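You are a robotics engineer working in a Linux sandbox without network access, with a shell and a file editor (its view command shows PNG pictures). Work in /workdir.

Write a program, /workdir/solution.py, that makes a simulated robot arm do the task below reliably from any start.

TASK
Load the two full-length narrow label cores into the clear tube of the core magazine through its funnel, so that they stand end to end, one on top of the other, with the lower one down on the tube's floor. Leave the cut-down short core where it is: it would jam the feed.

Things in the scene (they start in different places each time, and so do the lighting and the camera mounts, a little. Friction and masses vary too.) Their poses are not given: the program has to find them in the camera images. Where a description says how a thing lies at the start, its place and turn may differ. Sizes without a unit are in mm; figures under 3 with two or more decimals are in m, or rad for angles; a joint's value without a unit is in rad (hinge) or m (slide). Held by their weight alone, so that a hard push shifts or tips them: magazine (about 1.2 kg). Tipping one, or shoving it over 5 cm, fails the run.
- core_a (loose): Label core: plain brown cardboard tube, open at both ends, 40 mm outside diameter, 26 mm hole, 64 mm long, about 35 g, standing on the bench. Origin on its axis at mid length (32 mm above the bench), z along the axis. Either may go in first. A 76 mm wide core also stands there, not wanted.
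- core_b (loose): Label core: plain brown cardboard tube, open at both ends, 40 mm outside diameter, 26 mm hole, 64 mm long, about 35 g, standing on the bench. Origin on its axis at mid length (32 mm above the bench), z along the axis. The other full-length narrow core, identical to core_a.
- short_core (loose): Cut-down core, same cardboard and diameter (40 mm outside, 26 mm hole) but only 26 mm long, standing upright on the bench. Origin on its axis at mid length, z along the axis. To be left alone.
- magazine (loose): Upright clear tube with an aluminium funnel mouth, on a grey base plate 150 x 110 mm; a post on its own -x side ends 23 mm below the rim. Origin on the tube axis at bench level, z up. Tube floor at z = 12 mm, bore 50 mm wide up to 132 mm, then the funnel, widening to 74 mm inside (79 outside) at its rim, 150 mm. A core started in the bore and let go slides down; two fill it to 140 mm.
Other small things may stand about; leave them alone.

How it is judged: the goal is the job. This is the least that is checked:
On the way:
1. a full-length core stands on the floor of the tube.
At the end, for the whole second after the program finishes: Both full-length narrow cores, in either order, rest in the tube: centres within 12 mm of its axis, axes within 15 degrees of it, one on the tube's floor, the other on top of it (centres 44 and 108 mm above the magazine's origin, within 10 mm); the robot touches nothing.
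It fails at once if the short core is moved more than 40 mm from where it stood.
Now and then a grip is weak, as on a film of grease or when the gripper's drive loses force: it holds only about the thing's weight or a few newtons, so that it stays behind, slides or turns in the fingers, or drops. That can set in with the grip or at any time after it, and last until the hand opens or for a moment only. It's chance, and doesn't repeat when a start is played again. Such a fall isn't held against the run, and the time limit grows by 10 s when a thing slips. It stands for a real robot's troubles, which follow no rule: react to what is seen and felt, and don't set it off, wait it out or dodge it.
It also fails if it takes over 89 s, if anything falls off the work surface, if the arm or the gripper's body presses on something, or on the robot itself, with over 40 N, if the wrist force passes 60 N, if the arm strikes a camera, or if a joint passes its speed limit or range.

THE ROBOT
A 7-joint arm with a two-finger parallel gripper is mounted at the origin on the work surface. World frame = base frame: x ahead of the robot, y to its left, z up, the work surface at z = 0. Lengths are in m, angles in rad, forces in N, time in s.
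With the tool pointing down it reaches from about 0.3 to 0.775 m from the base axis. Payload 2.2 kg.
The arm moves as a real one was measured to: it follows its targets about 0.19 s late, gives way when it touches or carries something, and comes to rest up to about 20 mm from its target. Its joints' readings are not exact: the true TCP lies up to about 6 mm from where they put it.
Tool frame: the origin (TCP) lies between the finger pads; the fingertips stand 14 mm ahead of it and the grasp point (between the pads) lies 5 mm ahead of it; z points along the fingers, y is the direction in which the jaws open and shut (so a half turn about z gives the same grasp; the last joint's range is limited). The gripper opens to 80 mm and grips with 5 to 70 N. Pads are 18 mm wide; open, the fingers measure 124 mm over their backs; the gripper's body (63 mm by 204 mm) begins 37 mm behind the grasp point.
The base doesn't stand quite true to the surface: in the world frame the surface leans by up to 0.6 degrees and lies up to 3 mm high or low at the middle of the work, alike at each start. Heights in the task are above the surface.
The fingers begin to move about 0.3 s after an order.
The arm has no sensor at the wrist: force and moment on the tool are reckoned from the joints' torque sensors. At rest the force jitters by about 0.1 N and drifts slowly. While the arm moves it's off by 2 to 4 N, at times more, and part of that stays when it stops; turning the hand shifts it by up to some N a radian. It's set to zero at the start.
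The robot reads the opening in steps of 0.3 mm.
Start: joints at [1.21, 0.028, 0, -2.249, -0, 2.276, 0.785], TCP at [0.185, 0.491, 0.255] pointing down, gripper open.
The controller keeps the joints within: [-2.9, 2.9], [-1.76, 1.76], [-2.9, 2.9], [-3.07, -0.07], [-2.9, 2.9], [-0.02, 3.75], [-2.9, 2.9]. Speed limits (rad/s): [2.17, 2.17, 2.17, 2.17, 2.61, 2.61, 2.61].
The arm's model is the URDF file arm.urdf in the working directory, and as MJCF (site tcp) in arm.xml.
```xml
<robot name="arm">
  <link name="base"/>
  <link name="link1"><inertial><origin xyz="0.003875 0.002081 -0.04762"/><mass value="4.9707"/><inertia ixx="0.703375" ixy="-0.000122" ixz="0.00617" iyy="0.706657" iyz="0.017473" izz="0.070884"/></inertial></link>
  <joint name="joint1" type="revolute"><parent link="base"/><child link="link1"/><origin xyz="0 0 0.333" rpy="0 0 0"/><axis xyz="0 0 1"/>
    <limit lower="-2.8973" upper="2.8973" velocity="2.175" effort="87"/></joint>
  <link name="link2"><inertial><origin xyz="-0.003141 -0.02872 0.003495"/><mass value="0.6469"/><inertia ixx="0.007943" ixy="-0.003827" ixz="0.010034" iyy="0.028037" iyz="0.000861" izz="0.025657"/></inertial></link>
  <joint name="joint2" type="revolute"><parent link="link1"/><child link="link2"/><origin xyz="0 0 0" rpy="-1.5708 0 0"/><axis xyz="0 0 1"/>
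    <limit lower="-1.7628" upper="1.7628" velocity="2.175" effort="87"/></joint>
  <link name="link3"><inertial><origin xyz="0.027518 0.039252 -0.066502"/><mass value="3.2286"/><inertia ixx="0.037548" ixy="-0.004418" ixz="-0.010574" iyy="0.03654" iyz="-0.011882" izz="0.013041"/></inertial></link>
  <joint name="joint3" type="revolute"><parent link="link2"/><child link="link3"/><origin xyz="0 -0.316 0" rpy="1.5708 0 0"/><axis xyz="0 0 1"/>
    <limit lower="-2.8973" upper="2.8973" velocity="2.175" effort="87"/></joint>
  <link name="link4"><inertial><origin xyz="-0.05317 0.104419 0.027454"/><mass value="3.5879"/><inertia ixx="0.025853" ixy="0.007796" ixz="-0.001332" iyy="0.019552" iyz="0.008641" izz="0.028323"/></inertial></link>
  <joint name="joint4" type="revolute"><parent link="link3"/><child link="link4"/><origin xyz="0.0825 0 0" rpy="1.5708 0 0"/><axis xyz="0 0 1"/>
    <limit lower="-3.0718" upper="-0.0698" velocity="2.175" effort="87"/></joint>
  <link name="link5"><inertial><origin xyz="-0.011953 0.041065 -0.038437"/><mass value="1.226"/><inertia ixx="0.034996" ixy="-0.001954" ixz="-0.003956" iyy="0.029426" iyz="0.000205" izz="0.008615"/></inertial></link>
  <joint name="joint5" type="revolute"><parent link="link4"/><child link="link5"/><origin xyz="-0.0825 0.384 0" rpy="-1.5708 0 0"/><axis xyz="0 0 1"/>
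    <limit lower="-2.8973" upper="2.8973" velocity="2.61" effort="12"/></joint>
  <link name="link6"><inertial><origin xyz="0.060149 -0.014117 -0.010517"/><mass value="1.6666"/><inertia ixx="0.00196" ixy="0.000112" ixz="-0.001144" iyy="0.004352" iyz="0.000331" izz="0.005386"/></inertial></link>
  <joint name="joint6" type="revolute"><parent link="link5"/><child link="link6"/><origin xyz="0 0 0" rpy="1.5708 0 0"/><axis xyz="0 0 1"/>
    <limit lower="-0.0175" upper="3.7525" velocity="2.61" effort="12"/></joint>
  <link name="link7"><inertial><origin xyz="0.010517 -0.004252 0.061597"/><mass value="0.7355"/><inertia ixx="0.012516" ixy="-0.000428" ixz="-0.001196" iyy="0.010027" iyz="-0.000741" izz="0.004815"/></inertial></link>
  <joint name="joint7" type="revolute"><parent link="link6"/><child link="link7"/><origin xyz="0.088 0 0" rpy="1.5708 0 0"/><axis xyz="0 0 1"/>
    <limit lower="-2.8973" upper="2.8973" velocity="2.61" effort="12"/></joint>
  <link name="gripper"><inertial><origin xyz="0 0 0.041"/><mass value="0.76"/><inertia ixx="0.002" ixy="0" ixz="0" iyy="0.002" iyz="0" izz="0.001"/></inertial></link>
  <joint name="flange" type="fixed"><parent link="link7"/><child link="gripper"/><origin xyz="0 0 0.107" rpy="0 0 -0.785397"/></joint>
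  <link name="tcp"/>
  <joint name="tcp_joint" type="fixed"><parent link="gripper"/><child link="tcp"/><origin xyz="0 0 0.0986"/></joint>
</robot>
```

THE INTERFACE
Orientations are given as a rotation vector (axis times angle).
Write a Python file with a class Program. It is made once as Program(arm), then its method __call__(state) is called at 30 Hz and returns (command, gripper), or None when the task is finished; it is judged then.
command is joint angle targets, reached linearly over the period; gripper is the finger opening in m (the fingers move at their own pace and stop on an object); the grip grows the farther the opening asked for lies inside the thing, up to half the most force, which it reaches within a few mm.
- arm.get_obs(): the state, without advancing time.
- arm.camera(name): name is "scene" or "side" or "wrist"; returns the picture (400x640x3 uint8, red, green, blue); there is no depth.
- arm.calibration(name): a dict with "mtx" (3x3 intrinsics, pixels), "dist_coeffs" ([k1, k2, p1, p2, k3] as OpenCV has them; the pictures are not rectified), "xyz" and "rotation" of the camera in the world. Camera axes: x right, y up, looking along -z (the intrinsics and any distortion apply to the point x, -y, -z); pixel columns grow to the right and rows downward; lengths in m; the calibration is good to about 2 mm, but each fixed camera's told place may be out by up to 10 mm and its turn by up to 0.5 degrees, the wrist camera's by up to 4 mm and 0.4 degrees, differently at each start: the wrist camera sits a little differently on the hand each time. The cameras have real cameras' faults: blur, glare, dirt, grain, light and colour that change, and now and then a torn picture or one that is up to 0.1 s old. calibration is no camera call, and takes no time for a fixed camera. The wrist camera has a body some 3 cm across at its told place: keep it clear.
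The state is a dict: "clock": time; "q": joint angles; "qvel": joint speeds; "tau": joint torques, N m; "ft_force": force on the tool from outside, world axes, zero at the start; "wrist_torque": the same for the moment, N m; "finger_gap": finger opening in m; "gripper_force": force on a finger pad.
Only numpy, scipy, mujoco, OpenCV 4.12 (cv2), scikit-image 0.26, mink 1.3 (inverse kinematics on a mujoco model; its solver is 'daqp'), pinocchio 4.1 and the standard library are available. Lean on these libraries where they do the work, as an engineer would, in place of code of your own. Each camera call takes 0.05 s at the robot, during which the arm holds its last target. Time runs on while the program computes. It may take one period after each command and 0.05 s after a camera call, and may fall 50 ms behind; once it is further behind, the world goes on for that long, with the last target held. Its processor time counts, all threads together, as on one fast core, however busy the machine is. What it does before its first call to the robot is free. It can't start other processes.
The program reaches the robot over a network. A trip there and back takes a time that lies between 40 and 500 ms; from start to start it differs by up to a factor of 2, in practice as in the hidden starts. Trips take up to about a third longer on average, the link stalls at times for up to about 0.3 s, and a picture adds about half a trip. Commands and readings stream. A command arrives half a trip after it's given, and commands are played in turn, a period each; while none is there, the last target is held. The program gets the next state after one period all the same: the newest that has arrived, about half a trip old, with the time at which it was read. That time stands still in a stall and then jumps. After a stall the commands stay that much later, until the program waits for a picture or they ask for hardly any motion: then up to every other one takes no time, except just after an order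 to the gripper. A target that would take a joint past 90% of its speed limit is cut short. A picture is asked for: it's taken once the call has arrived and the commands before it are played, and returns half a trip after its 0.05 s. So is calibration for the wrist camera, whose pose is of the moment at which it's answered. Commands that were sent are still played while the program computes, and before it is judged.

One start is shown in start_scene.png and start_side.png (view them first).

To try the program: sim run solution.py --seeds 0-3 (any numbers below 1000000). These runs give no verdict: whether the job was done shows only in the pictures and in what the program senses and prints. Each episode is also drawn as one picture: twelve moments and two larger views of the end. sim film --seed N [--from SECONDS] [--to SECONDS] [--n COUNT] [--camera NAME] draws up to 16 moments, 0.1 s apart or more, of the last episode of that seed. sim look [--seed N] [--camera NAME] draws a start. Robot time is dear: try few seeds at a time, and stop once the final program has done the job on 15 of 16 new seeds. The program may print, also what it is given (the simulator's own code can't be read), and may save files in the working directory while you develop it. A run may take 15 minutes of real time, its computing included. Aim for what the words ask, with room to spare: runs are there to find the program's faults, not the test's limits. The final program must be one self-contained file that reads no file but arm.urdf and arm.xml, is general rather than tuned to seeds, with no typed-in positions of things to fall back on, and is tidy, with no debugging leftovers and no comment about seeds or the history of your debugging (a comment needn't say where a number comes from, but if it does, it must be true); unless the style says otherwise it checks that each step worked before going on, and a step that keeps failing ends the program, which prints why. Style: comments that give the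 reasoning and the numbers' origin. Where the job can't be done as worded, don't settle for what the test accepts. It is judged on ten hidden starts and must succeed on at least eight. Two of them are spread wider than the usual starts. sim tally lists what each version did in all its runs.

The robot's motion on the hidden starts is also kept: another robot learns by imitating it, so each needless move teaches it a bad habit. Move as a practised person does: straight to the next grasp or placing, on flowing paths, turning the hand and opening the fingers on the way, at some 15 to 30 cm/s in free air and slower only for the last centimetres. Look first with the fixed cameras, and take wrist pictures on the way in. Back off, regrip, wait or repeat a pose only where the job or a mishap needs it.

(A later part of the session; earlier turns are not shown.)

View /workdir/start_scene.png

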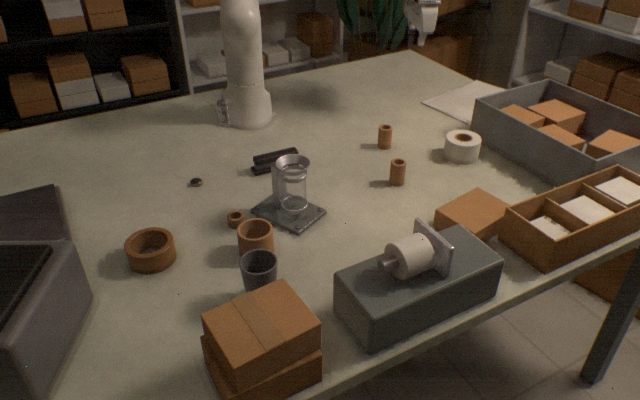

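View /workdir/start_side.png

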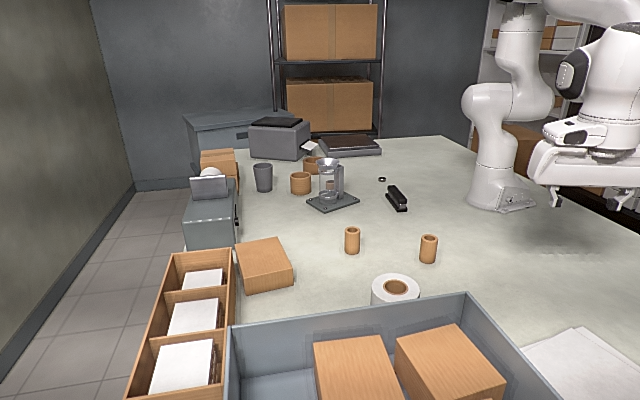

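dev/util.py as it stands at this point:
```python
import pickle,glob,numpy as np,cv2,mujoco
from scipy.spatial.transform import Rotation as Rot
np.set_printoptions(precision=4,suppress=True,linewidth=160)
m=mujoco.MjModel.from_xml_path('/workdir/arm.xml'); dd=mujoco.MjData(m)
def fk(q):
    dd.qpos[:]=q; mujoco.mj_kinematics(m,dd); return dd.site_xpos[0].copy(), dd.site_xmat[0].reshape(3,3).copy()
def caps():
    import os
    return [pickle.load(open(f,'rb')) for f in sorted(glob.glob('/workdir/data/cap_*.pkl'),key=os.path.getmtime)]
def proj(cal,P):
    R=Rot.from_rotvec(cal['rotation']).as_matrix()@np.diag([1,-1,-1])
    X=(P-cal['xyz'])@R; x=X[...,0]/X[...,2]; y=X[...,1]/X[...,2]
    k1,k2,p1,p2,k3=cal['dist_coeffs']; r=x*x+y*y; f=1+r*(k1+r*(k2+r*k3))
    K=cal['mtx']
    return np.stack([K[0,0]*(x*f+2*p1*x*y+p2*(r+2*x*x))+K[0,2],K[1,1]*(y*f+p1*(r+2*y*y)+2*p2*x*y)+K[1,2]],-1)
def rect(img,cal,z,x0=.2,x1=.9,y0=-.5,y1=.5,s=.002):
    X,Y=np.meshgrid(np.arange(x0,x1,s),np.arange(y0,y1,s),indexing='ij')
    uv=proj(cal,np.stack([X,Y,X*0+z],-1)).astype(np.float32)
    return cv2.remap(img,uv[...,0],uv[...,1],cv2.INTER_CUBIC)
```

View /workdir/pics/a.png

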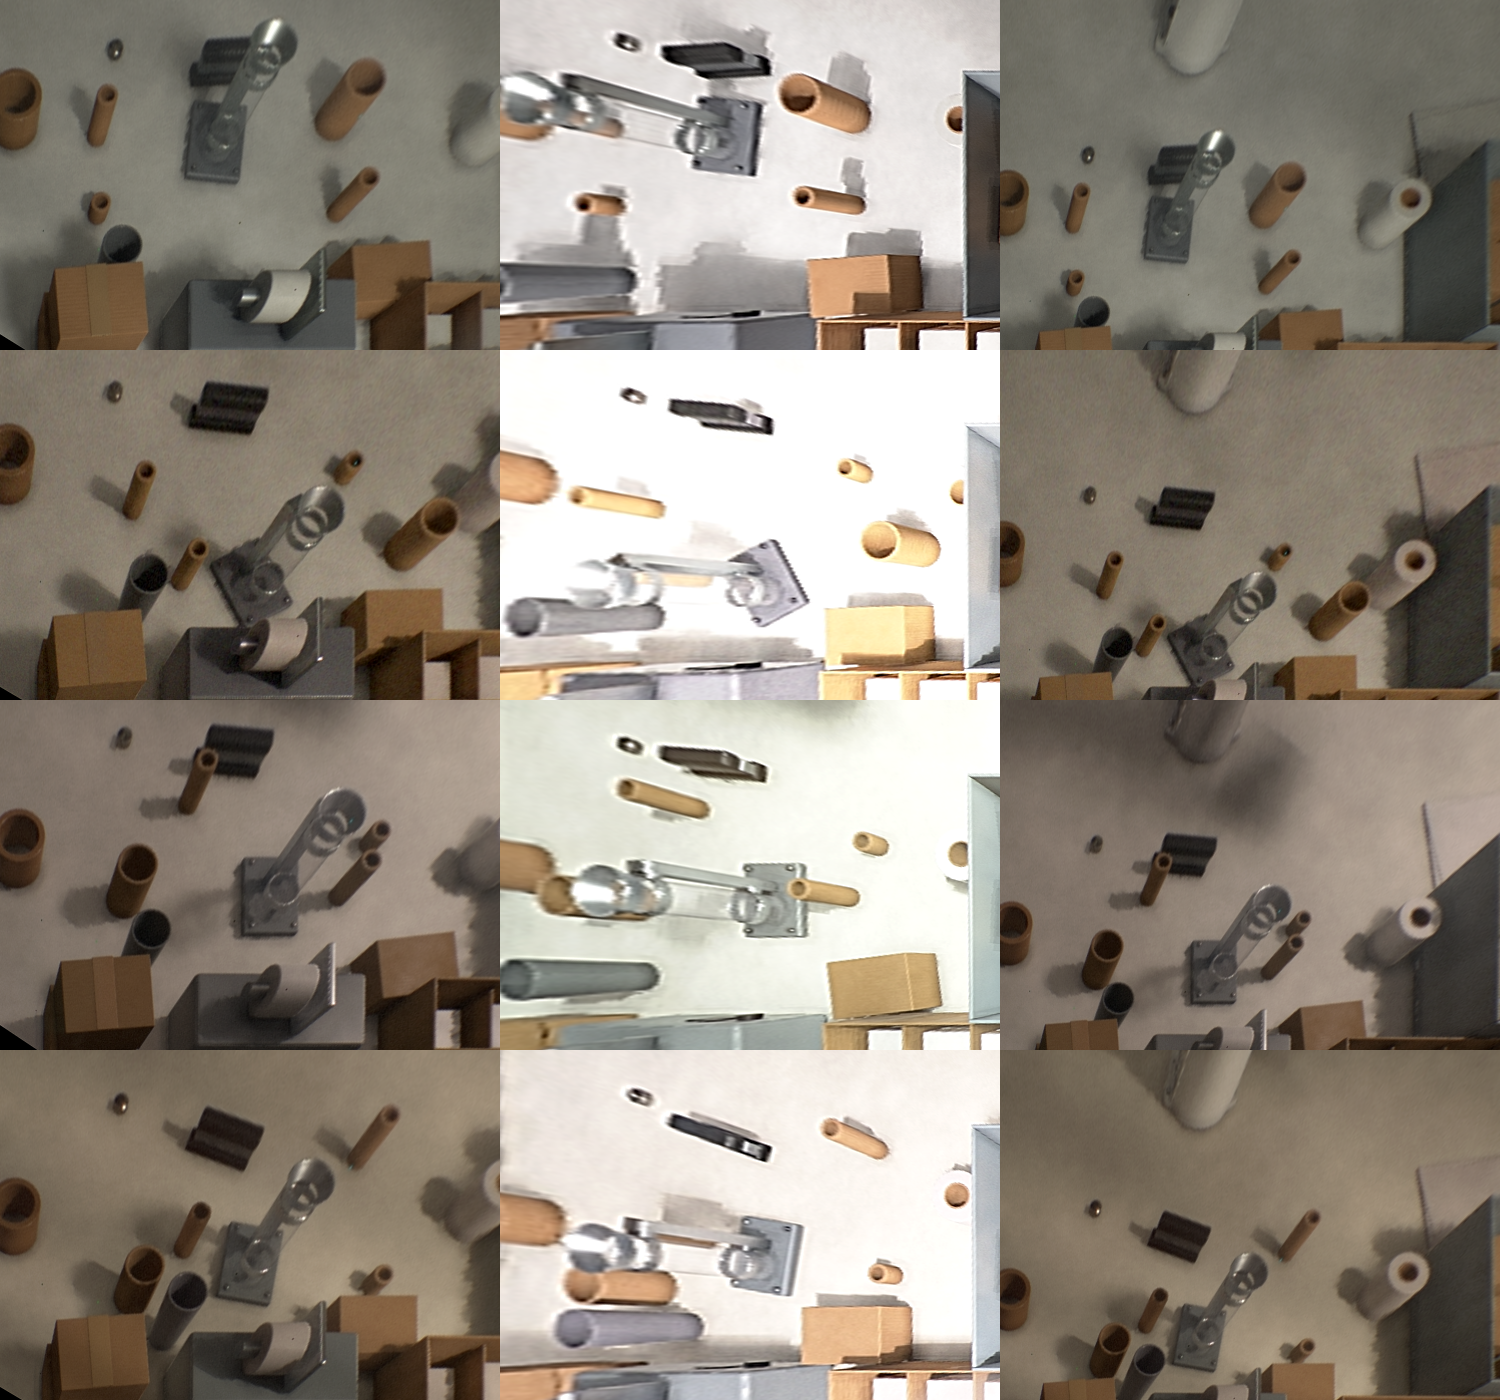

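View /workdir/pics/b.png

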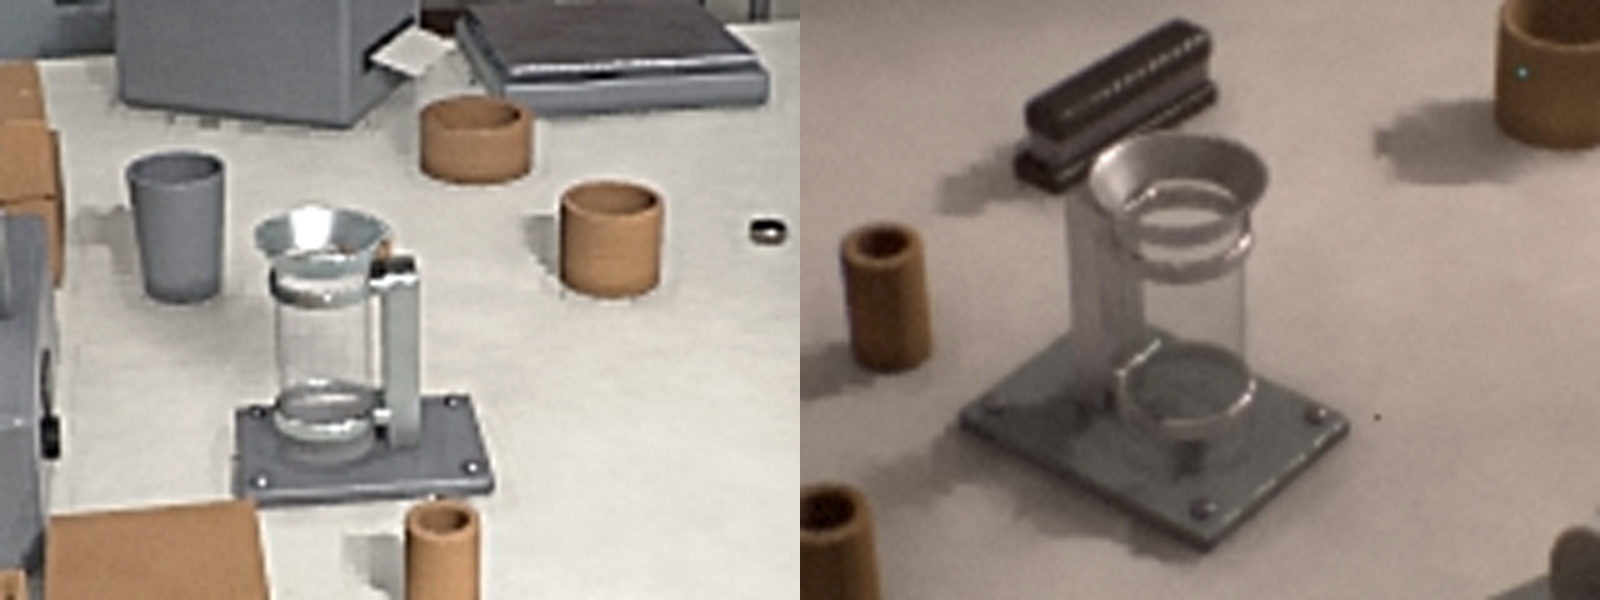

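```bash
cd /workdir/dev; cat > vis.py <<'E'
import numpy as np, cv2
from scipy import ndimage
from scipy.spatial.transform import Rotation
cv2.setNumThreads(1)
CORE_R, HOLE_R, CORE_LEN = 0.020, 0.013, 0.064
RIM_Z, RIM_R = 0.150, 0.0395
UP=np.array([0,0,1.])
class View:
    def __init__(self, image, cal, pose=None):
        self.image = image
        self.K, self.dist = np.asarray(cal["mtx"]), np.asarray(cal["dist_coeffs"])
        self.origin, self.R = pose or (np.asarray(cal["xyz"]), Rotation.from_rotvec(cal["rotation"]).as_matrix() * [1, -1, -1])
        self.log = np.log(cv2.GaussianBlur(image.astype(np.float32), (0, 0), 0.8) + 8)
        self.grey = self.log.mean(2)
    def project(self, points):
        X = (points - self.origin) @ self.R
        depth = np.maximum(X[..., 2], 1e-3)
        x, y = X[..., 0] / depth, X[..., 1] / depth
        k1, k2, p1, p2, k3 = self.dist
        r = np.minimum(x * x + y * y, 1.5)
        f = 1 + r * (k1 + r * (k2 + r * k3))
        u = x * f + 2 * p1 * x * y + p2 * (r + 2 * x * x)
        v = y * f + 2 * p2 * x * y + p1 * (r + 2 * y * y)
        return np.stack([self.K[0, 0] * u + self.K[0, 2], self.K[1, 1] * v + self.K[1, 2]], -1)
def sample(img, uv, outside=0.0):
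    flat = uv.reshape(-1, uv.shape[-2], 2).astype(np.float32)
    return cv2.remap(img, flat, None, cv2.INTER_LINEAR, borderValue=outside).reshape(uv.shape[:-1]+img.shape[2:])
def grid(step,z):
    x, y = np.meshgrid(np.arange(0.15, 0.90, step), np.arange(-0.55, 0.55, step), indexing="ij")
    return np.stack([x, y, np.full_like(x, z)], -1)
def brown(view):
    red = cv2.GaussianBlur(view.log[...,0]-view.log[...,2],(0,0),0.7)
    small = cv2.resize(red,(40,25),interpolation=cv2.INTER_AREA)
    base = cv2.GaussianBlur(ndimage.percentile_filter(small,35,size=9,mode='mirror'),(0,0),1.0)
    b = red-cv2.resize(base,red.shape[::-1])
    level = np.clip(cv2.dilate(cv2.blur(b,(5,5)),np.ones((15,15))),0.25,0.7)
    return b,np.clip((b/level-0.3)/0.4,0,1)
E
python - <<'E'
from util import *
from vis import *
C=caps()
for cam in ('scene','side'):
    ims=[]
    for d in C:
        v=View(d[cam],d[cam+'_cal']); b,m=brown(v)
        ims.append(cv2.resize(m[60:330,60:540],None,fx=.8,fy=.8) if cam=='scene' else m[100:330,150:534])
    cv2.imwrite(f'../pics/{cam}.png',255*np.vstack([np.hstack(ims[i:i+4]) for i in range(0,24,4)]))
E
```

View /workdir/pics/scene.png

View /workdir/pics/side.png

```text
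[ WARN:0@1.457] global loadsave.cpp:1063 imwrite_ Unsupported depth image for selected encoder is fallbacked to CV_8U.
```

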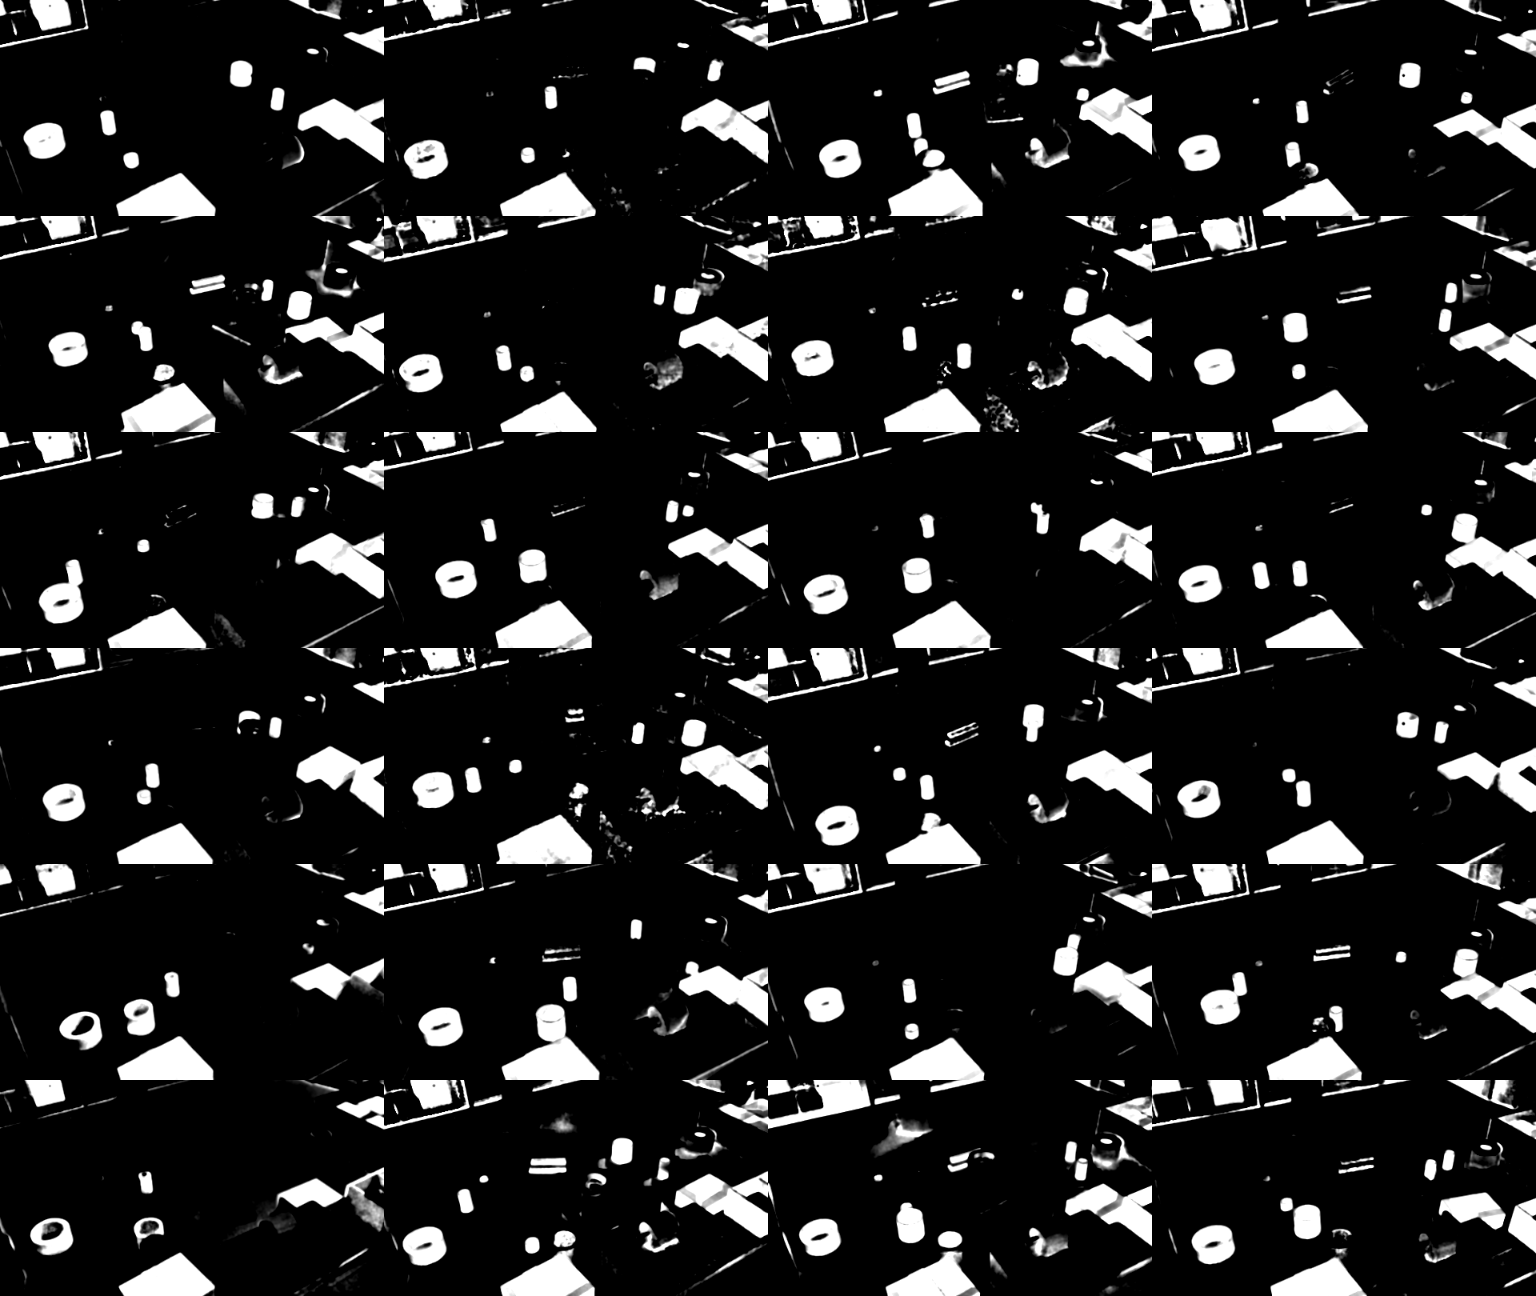

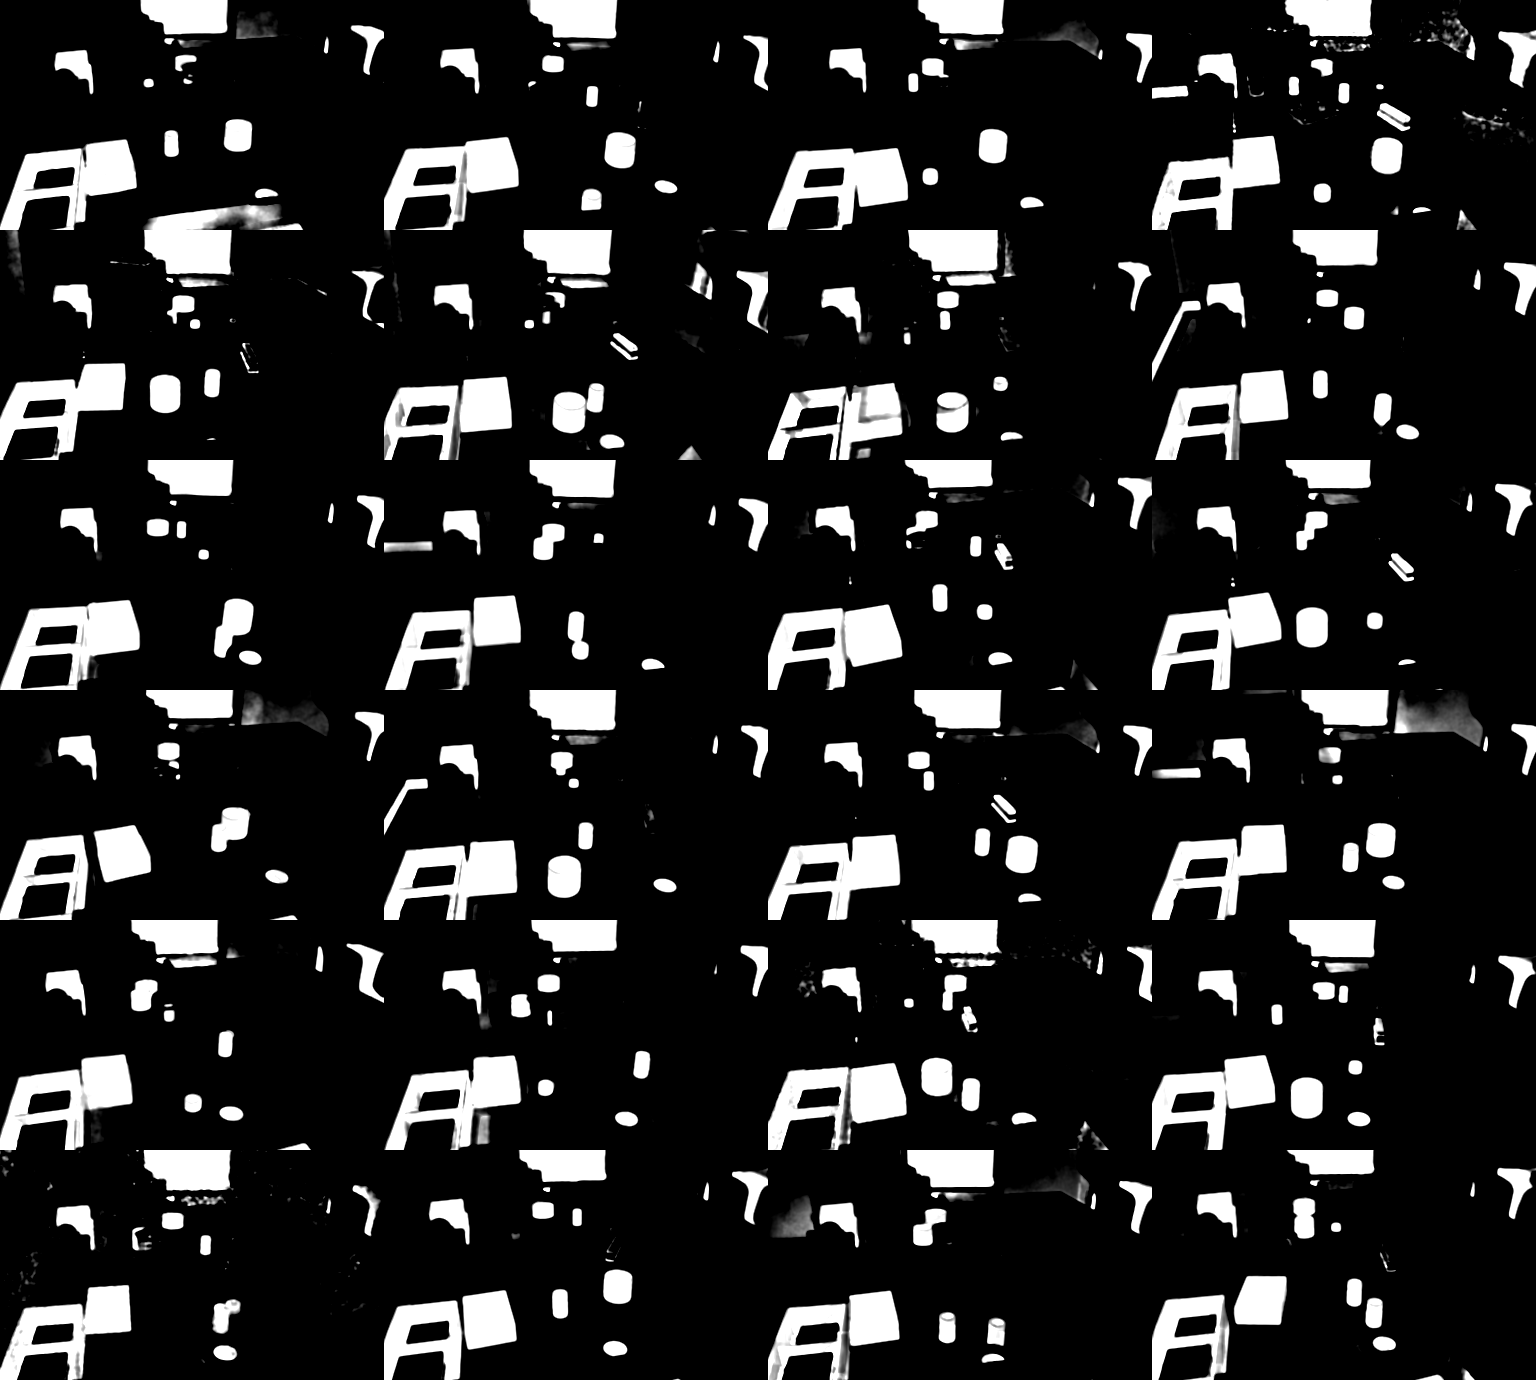

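```bash
cd /workdir/dev; sed -i 's/),0.25,0.7)/),0.18,0.7)/' vis.py; cat >> vis.py <<'E'
def unit(v):
    return v / np.maximum(np.linalg.norm(v, axis=-1, keepdims=True), 1e-9)
def outline(eye, centre, axis, grow=0.0, n=7, length=CORE_LEN):
    ray = centre - eye
    along = np.sum(ray*axis,-1,keepdims=True)
    across = ray - along*axis
    f = unit(across); e = np.cross(axis, f)
    r, h = CORE_R+grow, length/2+grow
    t = np.linspace(0.25,np.pi-0.25,n); s=np.linspace(-1,1,n)
    one=np.ones(n)
    # ends
    up = np.where(along + h > 0, 1., -1.); dn = np.where(along - h < 0, 1., -1.)
    ce = np.r_[np.cos(t), one, np.cos(t), -one]*r
    ca = np.r_[one, s, -one, s]*h
    cf = np.concatenate([-up*np.sin(t), 0*up*one, -dn*np.sin(t), 0*up*one],-1)*r
    return centre[...,None,:]+ce[:,None]*e[...,None,:]+ca[:,None]*axis[...,None,:]+cf[...,None]*f[...,None,:]
def core_fit(view, mask, centres, axis):
    axis=np.broadcast_to(axis,centres.shape)
    inner = sample(mask, view.project(outline(view.origin, centres, axis, -0.005)))
    outer = sample(mask, view.project(outline(view.origin, centres, axis, 0.006)),1.0)
    return inner.mean(-1), 1-outer.mean(-1)
STEP=0.004
def core_maps(view):
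    b,mask=brown(view)
    G=grid(STEP,CORE_LEN/2)
    r=np.hypot(G[...,0],G[...,1])
    live=(sample(cv2.blur(mask,(7,7)),view.project(G))>0.25)&(r>0.28)&(r<0.8)
    fill=np.zeros(live.shape,np.float32); clear=fill.copy()
    fill[live],clear[live]=core_fit(view,mask,G[live],UP)
    return fill,clear
def find_cores(views):
    G=grid(STEP,0)
    S=[];F=[]
    for v in views:
        fill,clear=core_maps(v)
        S.append(fill**3*clear**2); F.append(fill)
    k=cv2.getStructuringElement(cv2.MORPH_ELLIPSE,(15,15))
    out=[]
    for a in range(2):
        s=S[a]; 
        for i,j in np.argwhere((s==cv2.dilate(s,k))&(s>0.15)):
            out.append((s[i,j],cv2.dilate(S[1-a],k)[i,j],cv2.dilate(F[1-a],k)[i,j],a,G[i,j,0],G[i,j,1]))
    return sorted(out,reverse=True)
def edges(view,z,step,soft):
    G=grid(step,z)
    img=sample(view.grey,view.project(G))
    img=cv2.GaussianBlur(img,(0,0),0.8)
    g=np.stack(np.gradient(img),-1)
    return g/(np.linalg.norm(g,axis=-1,keepdims=True)+soft)
def mag_maps(view,off=0.02):
    g=edges(view,0.006,STEP,0.03)
    div=np.gradient(g[...,0],axis=0)+np.gradient(g[...,1],axis=1)
    u,w=np.meshgrid(*[np.arange(-28,29)*STEP]*2,indexing='ij')
    plate=[]
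    for yaw in np.radians(np.arange(0,360,10)):
        a=u*np.cos(yaw)+w*np.sin(yaw)+off; b=w*np.cos(yaw)-u*np.sin(yaw)
        k=np.clip((0.077-abs(a))/STEP+.5,0,1)*np.clip((0.057-abs(b))/STEP+.5,0,1)
        plate.append(cv2.filter2D(div,-1,k.astype(np.float32))*STEP/0.52)
    g=edges(view,RIM_Z,STEP,0.03)
    c=(g[...,0]+1j*g[...,1])**2
    ring=np.exp(-((np.hypot(u,w)-RIM_R)/STEP)**2); ring=ring/ring.sum()*np.exp(2j*np.arctan2(w,u))
    rim=cv2.filter2D(c.real.copy(),-1,ring.real)+cv2.filter2D(c.imag.copy(),-1,ring.imag)
    return np.array(plate),rim
E
cat > t1.py <<'E'
from util import *
from vis import *
import time
C=caps()
for n,d in enumerate(C):
    t=time.time()
    V=[View(d[c],d[c+'_cal']) for c in ('scene','side')]
    o=find_cores(V); t1=time.time()
    G=grid(STEP,0)
    s='';tot=0
    for v in V:
        p,r=mag_maps(v); T=p+r
        k,i,j=np.unravel_index(T.argmax(),T.shape)
        T2=T.max(0).copy(); T2[max(i-12,0):i+12,max(j-12,0):j+12]=0
        s+=' | %.3f %.3f yaw %d p %.2f r %.2f 2nd %.2f'%(G[i,j,0],G[i,j,1],k*10,p[k,i,j],r[i,j],T2.max())
    print(n,s,'%.2f %.2f'%(t1-t,time.time()-t1))
    print('     ',' '.join('[%.2f %.2f %.2f c%d %.3f %.3f]'%x for x in o[:7]))
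E
OMP_NUM_THREADS=1 python t1.py
```

```text
0  | 0.498 -0.070 yaw 350 p 0.68 r 0.32 2nd 0.75 | 0.486 -0.058 yaw 350 p 0.63 r 0.27 2nd 0.74 0.18 0.53
      [0.89 0.01 0.24 c0 0.458 -0.302] [0.85 0.82 0.94 c1 0.606 0.194] [0.82 0.85 0.95 c0 0.614 0.182] [0.36 0.33 1.00 c1 0.410 0.198] [0.36 0.35 1.00 c1 0.438 0.186] [0.35 0.36 1.00 c0 0.446 0.182] [0.35 0.36 1.00 c0 0.422 0.162]
1  | 0.614 0.086 yaw 340 p 0.63 r 0.17 2nd 0.73 | 0.630 0.102 yaw 340 p 0.54 r 0.28 2nd 0.71 0.15 0.44
      [0.86 0.78 0.92 c1 0.438 -0.098] [0.83 0.16 0.55 c0 0.558 0.446] [0.78 0.86 0.95 c0 0.418 -0.106] [0.49 0.24 0.89 c1 0.538 -0.454] [0.49 0.26 0.91 c1 0.498 -0.446] [0.34 0.08 0.50 c1 0.466 0.234] [0.32 0.14 1.00 c1 0.730 0.310]
2  | 0.574 0.038 yaw 340 p 0.68 r 0.21 2nd 0.68 | 0.586 0.062 yaw 340 p 0.60 r 0.47 2nd 0.65 0.15 0.44
      [0.80 0.20 0.74 c1 0.654 -0.242] [0.78 0.00 0.00 c0 0.530 -0.230] [0.51 0.33 0.97 c1 0.582 -0.402] [0.44 0.28 0.92 c1 0.538 -0.390] [0.34 0.34 1.00 c0 0.474 0.218] [0.34 0.34 1.00 c1 0.498 0.218] [0.33 0.34 1.00 c1 0.470 0.230]
3  | 0.570 -0.082 yaw 20 p 0.62 r 0.47 2nd 0.91 | 0.590 -0.066 yaw 20 p 0.57 r 0.26 2nd 0.73 0.15 0.45
      [0.92 0.59 0.84 c1 0.454 -0.154] [0.74 0.38 0.73 c1 0.618 -0.250] [0.60 0.34 0.98 c1 0.458 -0.430] [0.59 0.92 0.97 c0 0.430 -0.166] [0.38 0.74 0.90 c0 0.598 -0.266] [0.37 0.32 1.00 c0 0.430 0.250] [0.34 0.60 0.96 c0 0.462 -0.446]
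4  | 0.618 0.054 yaw 20 p 0.66 r 0.23 2nd 0.75 | 0.546 -0.322 yaw 260 p 0.36 r 0.31 2nd 0.66 0.15 0.45
      [1.00 0.57 0.83 c1 0.490 0.226] [0.57 0.08 0.47 c0 0.534 -0.238] [0.57 1.00 1.00 c0 0.502 0.210] [0.50 0.18 0.99 c1 0.422 -0.422] [0.34 0.35 1.00 c0 0.466 -0.410] [0.33 0.30 1.00 c0 0.630 0.258] [0.33 0.12 0.81 c1 0.730 0.158]
5  | 0.582 -0.162 yaw 10 p 0.56 r 0.36 2nd 0.73 | 0.898 0.538 yaw 90 p 0.98 r 0.04 2nd 0.87 0.14 0.45
      [0.79 0.11 0.48 c0 0.546 -0.302] [0.70 0.44 0.76 c1 0.506 0.278] [0.44 0.70 0.96 c0 0.506 0.262] [0.38 0.30 1.00 c0 0.574 0.298] [0.32 0.10 0.91 c1 0.730 0.314] [0.31 0.36 1.00 c1 0.598 0.318] [0.31 0.06 0.45 c0 0.502 -0.478]
6  | 0.682 0.014 yaw 30 p 0.54 r 0.38 2nd 0.91 | 0.682 0.034 yaw 30 p 0.64 r 0.11 2nd 0.63 0.13 0.46
      [0.97 0.04 0.34 c0 0.650 -0.134] [0.86 0.66 0.89 c0 0.510 -0.234] [0.66 0.86 0.95 c1 0.514 -0.210] [0.50 0.32 0.97 c1 0.482 -0.442] [0.45 0.32 0.96 c1 0.438 -0.434] [0.34 0.09 0.68 c0 0.454 -0.510] [0.33 0.32 1.00 c1 0.578 0.330]
7  | 0.682 0.014 yaw 0 p 0.72 r 0.36 2nd 0.74 | 0.654 0.014 yaw 0 p 0.50 r 0.28 2nd 0.71 0.16 0.44
      [0.99 0.27 0.65 c1 0.490 0.322] [0.93 0.46 0.77 c1 0.614 0.194] [0.66 0.93 0.97 c0 0.642 0.190] [0.53 0.28 0.66 c0 0.522 0.314] [0.49 0.10 0.83 c1 0.446 -0.462] [0.48 0.33 1.00 c1 0.494 -0.470] [0.38 0.33 1.00 c1 0.426 -0.238]
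8  | 0.682 -0.018 yaw 20 p 0.40 r 0.41 2nd 0.70 | 0.290 -0.542 yaw 10 p 0.66 r 0.08 2nd 0.72 0.12 0.44
      [0.74 0.00 0.00 c1 0.498 -0.342] [0.57 0.39 0.87 c0 0.514 0.358] [0.54 0.29 0.66 c0 0.478 -0.390] [0.48 0.02 0.40 c1 0.610 -0.374] [0.47 0.05 0.57 c1 0.570 -0.370] [0.39 0.57 0.83 c1 0.526 0.370] [0.35 0.34 1.00 c0 0.454 0.274]
9  | 0.710 -0.042 yaw 340 p 0.54 r 0.40 2nd 0.72 | 0.706 -0.022 yaw 340 p 0.61 r 0.24 2nd 0.67 0.13 0.44
      [0.79 0.68 0.88 c1 0.574 0.290] [0.68 0.79 1.00 c0 0.578 0.282] [0.55 0.11 0.48 c0 0.370 -0.254] [0.40 0.28 0.95 c1 0.510 -0.358] [0.37 0.34 1.00 c1 0.610 -0.190] [0.34 0.37 1.00 c0 0.594 -0.198] [0.30 0.24 1.00 c0 0.546 -0.378]
10  | 0.610 0.038 yaw 0 p 0.69 r 0.37 2nd 0.70 | 0.618 0.042 yaw 0 p 0.50 r 0.35 2nd 0.64 0.13 0.46
      [0.99 0.52 0.89 c1 0.590 0.182] [0.89 0.85 0.95 c0 0.394 -0.118] [0.85 0.89 0.96 c1 0.410 -0.126] [0.52 0.99 1.00 c0 0.578 0.186] [0.48 0.30 0.96 c1 0.514 -0.438] [0.31 0.27 0.94 c1 0.562 -0.426] [0.30 0.48 1.00 c0 0.526 -0.438]
11  | 0.422 -0.126 yaw 330 p 0.75 r 0.23 2nd 0.83 | 0.442 -0.118 yaw 330 p 0.54 r 0.35 2nd 0.75 0.14 0.45
      [0.89 0.25 0.99 c0 0.530 -0.342] [0.85 0.61 0.99 c0 0.574 -0.250] [0.61 0.85 0.95 c1 0.594 -0.250] [0.49 0.33 0.98 c1 0.478 -0.462] [0.33 0.49 1.00 c0 0.494 -0.462] [0.33 0.29 1.00 c0 0.618 0.262] [0.30 0.17 1.00 c1 0.738 0.266]
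12  | 0.626 0.058 yaw 350 p 0.55 r 0.35 2nd 0.85 | 0.610 0.070 yaw 350 p 0.49 r 0.24 2nd 0.66 0.12 0.46
      [0.68 0.03 0.38 c0 0.550 -0.218] [0.67 0.55 1.00 c0 0.514 0.230] [0.55 0.67 0.87 c1 0.494 0.242] [0.45 0.30 0.96 c1 0.554 -0.446] [0.37 0.21 0.95 c1 0.506 -0.446] [0.34 0.08 0.47 c1 0.418 0.186] [0.32 0.10 0.89 c0 0.734 0.174]
13  | 0.458 0.034 yaw 340 p 0.71 r 0.35 2nd 0.75 | 0.474 0.042 yaw 340 p 0.56 r 0.42 2nd 0.61 0.13 0.47
      [0.98 0.75 0.91 c1 0.530 0.174] [0.82 0.20 0.99 c0 0.494 -0.362] [0.75 0.98 0.99 c0 0.518 0.170] [0.37 0.33 0.99 c1 0.466 -0.442] [0.36 0.32 1.00 c0 0.594 0.322] [0.35 0.33 0.99 c1 0.510 -0.450] [0.33 0.37 1.00 c0 0.486 -0.438]
14  | 0.550 0.058 yaw 350 p 0.71 r 0.24 2nd 0.80 | 0.738 0.546 yaw 180 p 0.59 r 0.28 2nd 0.85 0.15 0.47
      [0.98 0.30 0.96 c1 0.490 0.206] [0.91 0.80 0.93 c1 0.578 -0.226] [0.80 0.91 0.97 c0 0.582 -0.214] [0.50 0.31 0.95 c1 0.614 -0.454] [0.48 0.25 0.94 c1 0.570 -0.454] [0.36 0.31 1.00 c0 0.418 0.290] [0.31 0.50 1.00 c0 0.610 -0.434]
15  | 0.622 -0.014 yaw 350 p 0.72 r 0.26 2nd 0.65 | 0.614 0.010 yaw 350 p 0.60 r 0.27 2nd 0.70 0.14 0.46
      [0.95 0.87 0.95 c1 0.558 0.298] [0.88 0.00 0.00 c0 0.618 -0.234] [0.87 0.95 0.98 c0 0.562 0.286] [0.47 0.34 1.00 c0 0.462 0.206] [0.46 0.18 0.90 c1 0.466 -0.438] [0.34 0.45 1.00 c1 0.446 0.234] [0.34 0.47 1.00 c1 0.478 0.230]
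16  | 0.590 0.010 yaw 340 p 0.58 r 0.26 2nd 0.65 | 0.582 0.010 yaw 340 p 0.59 r 0.30 2nd 0.60 0.12 0.46
      [0.98 0.00 0.00 c1 0.438 0.122] [0.85 0.10 0.47 c0 0.546 -0.138] [0.36 0.27 0.92 c1 0.638 -0.274] [0.31 0.19 0.99 c1 0.738 0.278] [0.27 0.36 1.00 c0 0.622 -0.254] [0.27 0.18 0.76 c1 0.738 0.178] [0.23 0.21 0.78 c1 0.578 -0.410]
17  | 0.642 -0.006 yaw 350 p 0.73 r 0.36 2nd 0.81 | 0.630 0.026 yaw 350 p 0.59 r 0.36 2nd 0.67 0.13 0.46
      [0.96 0.02 0.29 c0 0.586 -0.130] [0.95 0.76 0.91 c1 0.394 0.246] [0.76 0.95 0.98 c0 0.406 0.222] [0.47 0.14 0.73 c1 0.522 -0.418] [0.46 0.31 0.97 c1 0.566 -0.422] [0.40 0.28 0.99 c1 0.686 -0.202] [0.31 0.46 1.00 c0 0.562 -0.446]
18  | 0.442 0.078 yaw 10 p 0.66 r 0.22 2nd 0.84 | 0.430 0.078 yaw 0 p 0.45 r 0.32 2nd 0.72 0.14 0.48
      [0.99 0.42 0.97 c1 0.562 0.330] [0.72 0.61 0.96 c0 0.518 -0.238] [0.61 0.72 0.89 c1 0.506 -0.250] [0.49 0.15 1.00 c1 0.410 -0.450] [0.42 0.99 1.00 c0 0.570 0.322] [0.36 0.36 1.00 c1 0.458 -0.454] [0.36 0.36 1.00 c0 0.454 -0.430]
19  | 0.590 -0.042 yaw 340 p 0.70 r 0.33 2nd 0.94 | 0.610 -0.030 yaw 330 p 0.58 r 0.29 2nd 0.73 0.16 0.47
      [0.79 0.27 0.65 c1 0.690 -0.170] [0.63 0.41 0.83 c1 0.418 -0.342] [0.53 0.22 1.00 c1 0.466 -0.390] [0.43 0.57 0.83 c0 0.386 -0.350] [0.33 0.12 0.74 c0 0.470 -0.450] [0.32 0.31 1.00 c0 0.622 0.294] [0.31 0.32 1.00 c1 0.634 0.318]
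20  | 0.646 -0.006 yaw 350 p 0.64 r 0.41 2nd 0.69 | 0.646 0.022 yaw 350 p 0.53 r 0.31 2nd 0.62 0.13 0.47
      [0.78 0.69 0.89 c1 0.422 -0.142] [0.69 0.78 0.92 c0 0.414 -0.158] [0.68 0.00 0.00 c1 0.498 0.302] [0.54 0.23 0.78 c1 0.514 -0.426] [0.49 0.18 0.76 c1 0.474 -0.418] [0.33 0.23 0.86 c1 0.726 0.170] [0.30 0.21 0.96 c1 0.726 0.266]
21  | 0.670 -0.086 yaw 0 p 0.72 r 0.42 2nd 0.90 | 0.666 -0.074 yaw 0 p 0.55 r 0.37 2nd 0.65 0.16 0.46
      [0.95 0.39 0.73 c1 0.598 0.242] [0.83 0.73 0.90 c0 0.410 -0.358] [0.73 0.83 0.94 c1 0.410 -0.358] [0.51 0.31 0.97 c1 0.550 -0.490] [0.50 0.31 0.97 c1 0.506 -0.478] [0.39 0.95 0.98 c0 0.602 0.226] [0.34 0.33 1.00 c1 0.418 0.202]
22  | 0.542 -0.018 yaw 10 p 0.62 r 0.42 2nd 0.71 | 0.542 -0.014 yaw 10 p 0.57 r 0.42 2nd 0.96 0.17 0.46
      [0.86 0.48 0.81 c1 0.602 0.318] [0.58 0.37 0.73 c0 0.502 0.354] [0.48 0.86 0.95 c0 0.602 0.314] [0.43 0.28 1.00 c1 0.594 -0.258] [0.37 0.58 0.87 c1 0.498 0.354] [0.32 0.07 0.57 c1 0.514 0.394] [0.31 0.30 0.94 c0 0.506 -0.454]
23  | 0.614 0.522 yaw 340 p 0.62 r 0.23 2nd 0.84 | 0.694 0.030 yaw 340 p 0.47 r 0.28 2nd 0.64 0.17 0.45
      [0.98 0.42 0.75 c1 0.514 0.226] [0.96 0.53 0.81 c1 0.490 0.318] [0.53 0.96 0.99 c0 0.490 0.314] [0.42 0.98 0.99 c0 0.506 0.226] [0.33 0.29 1.00 c1 0.570 -0.218] [0.33 0.29 1.00 c0 0.550 -0.446] [0.32 0.31 1.00 c1 0.702 0.170]
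```

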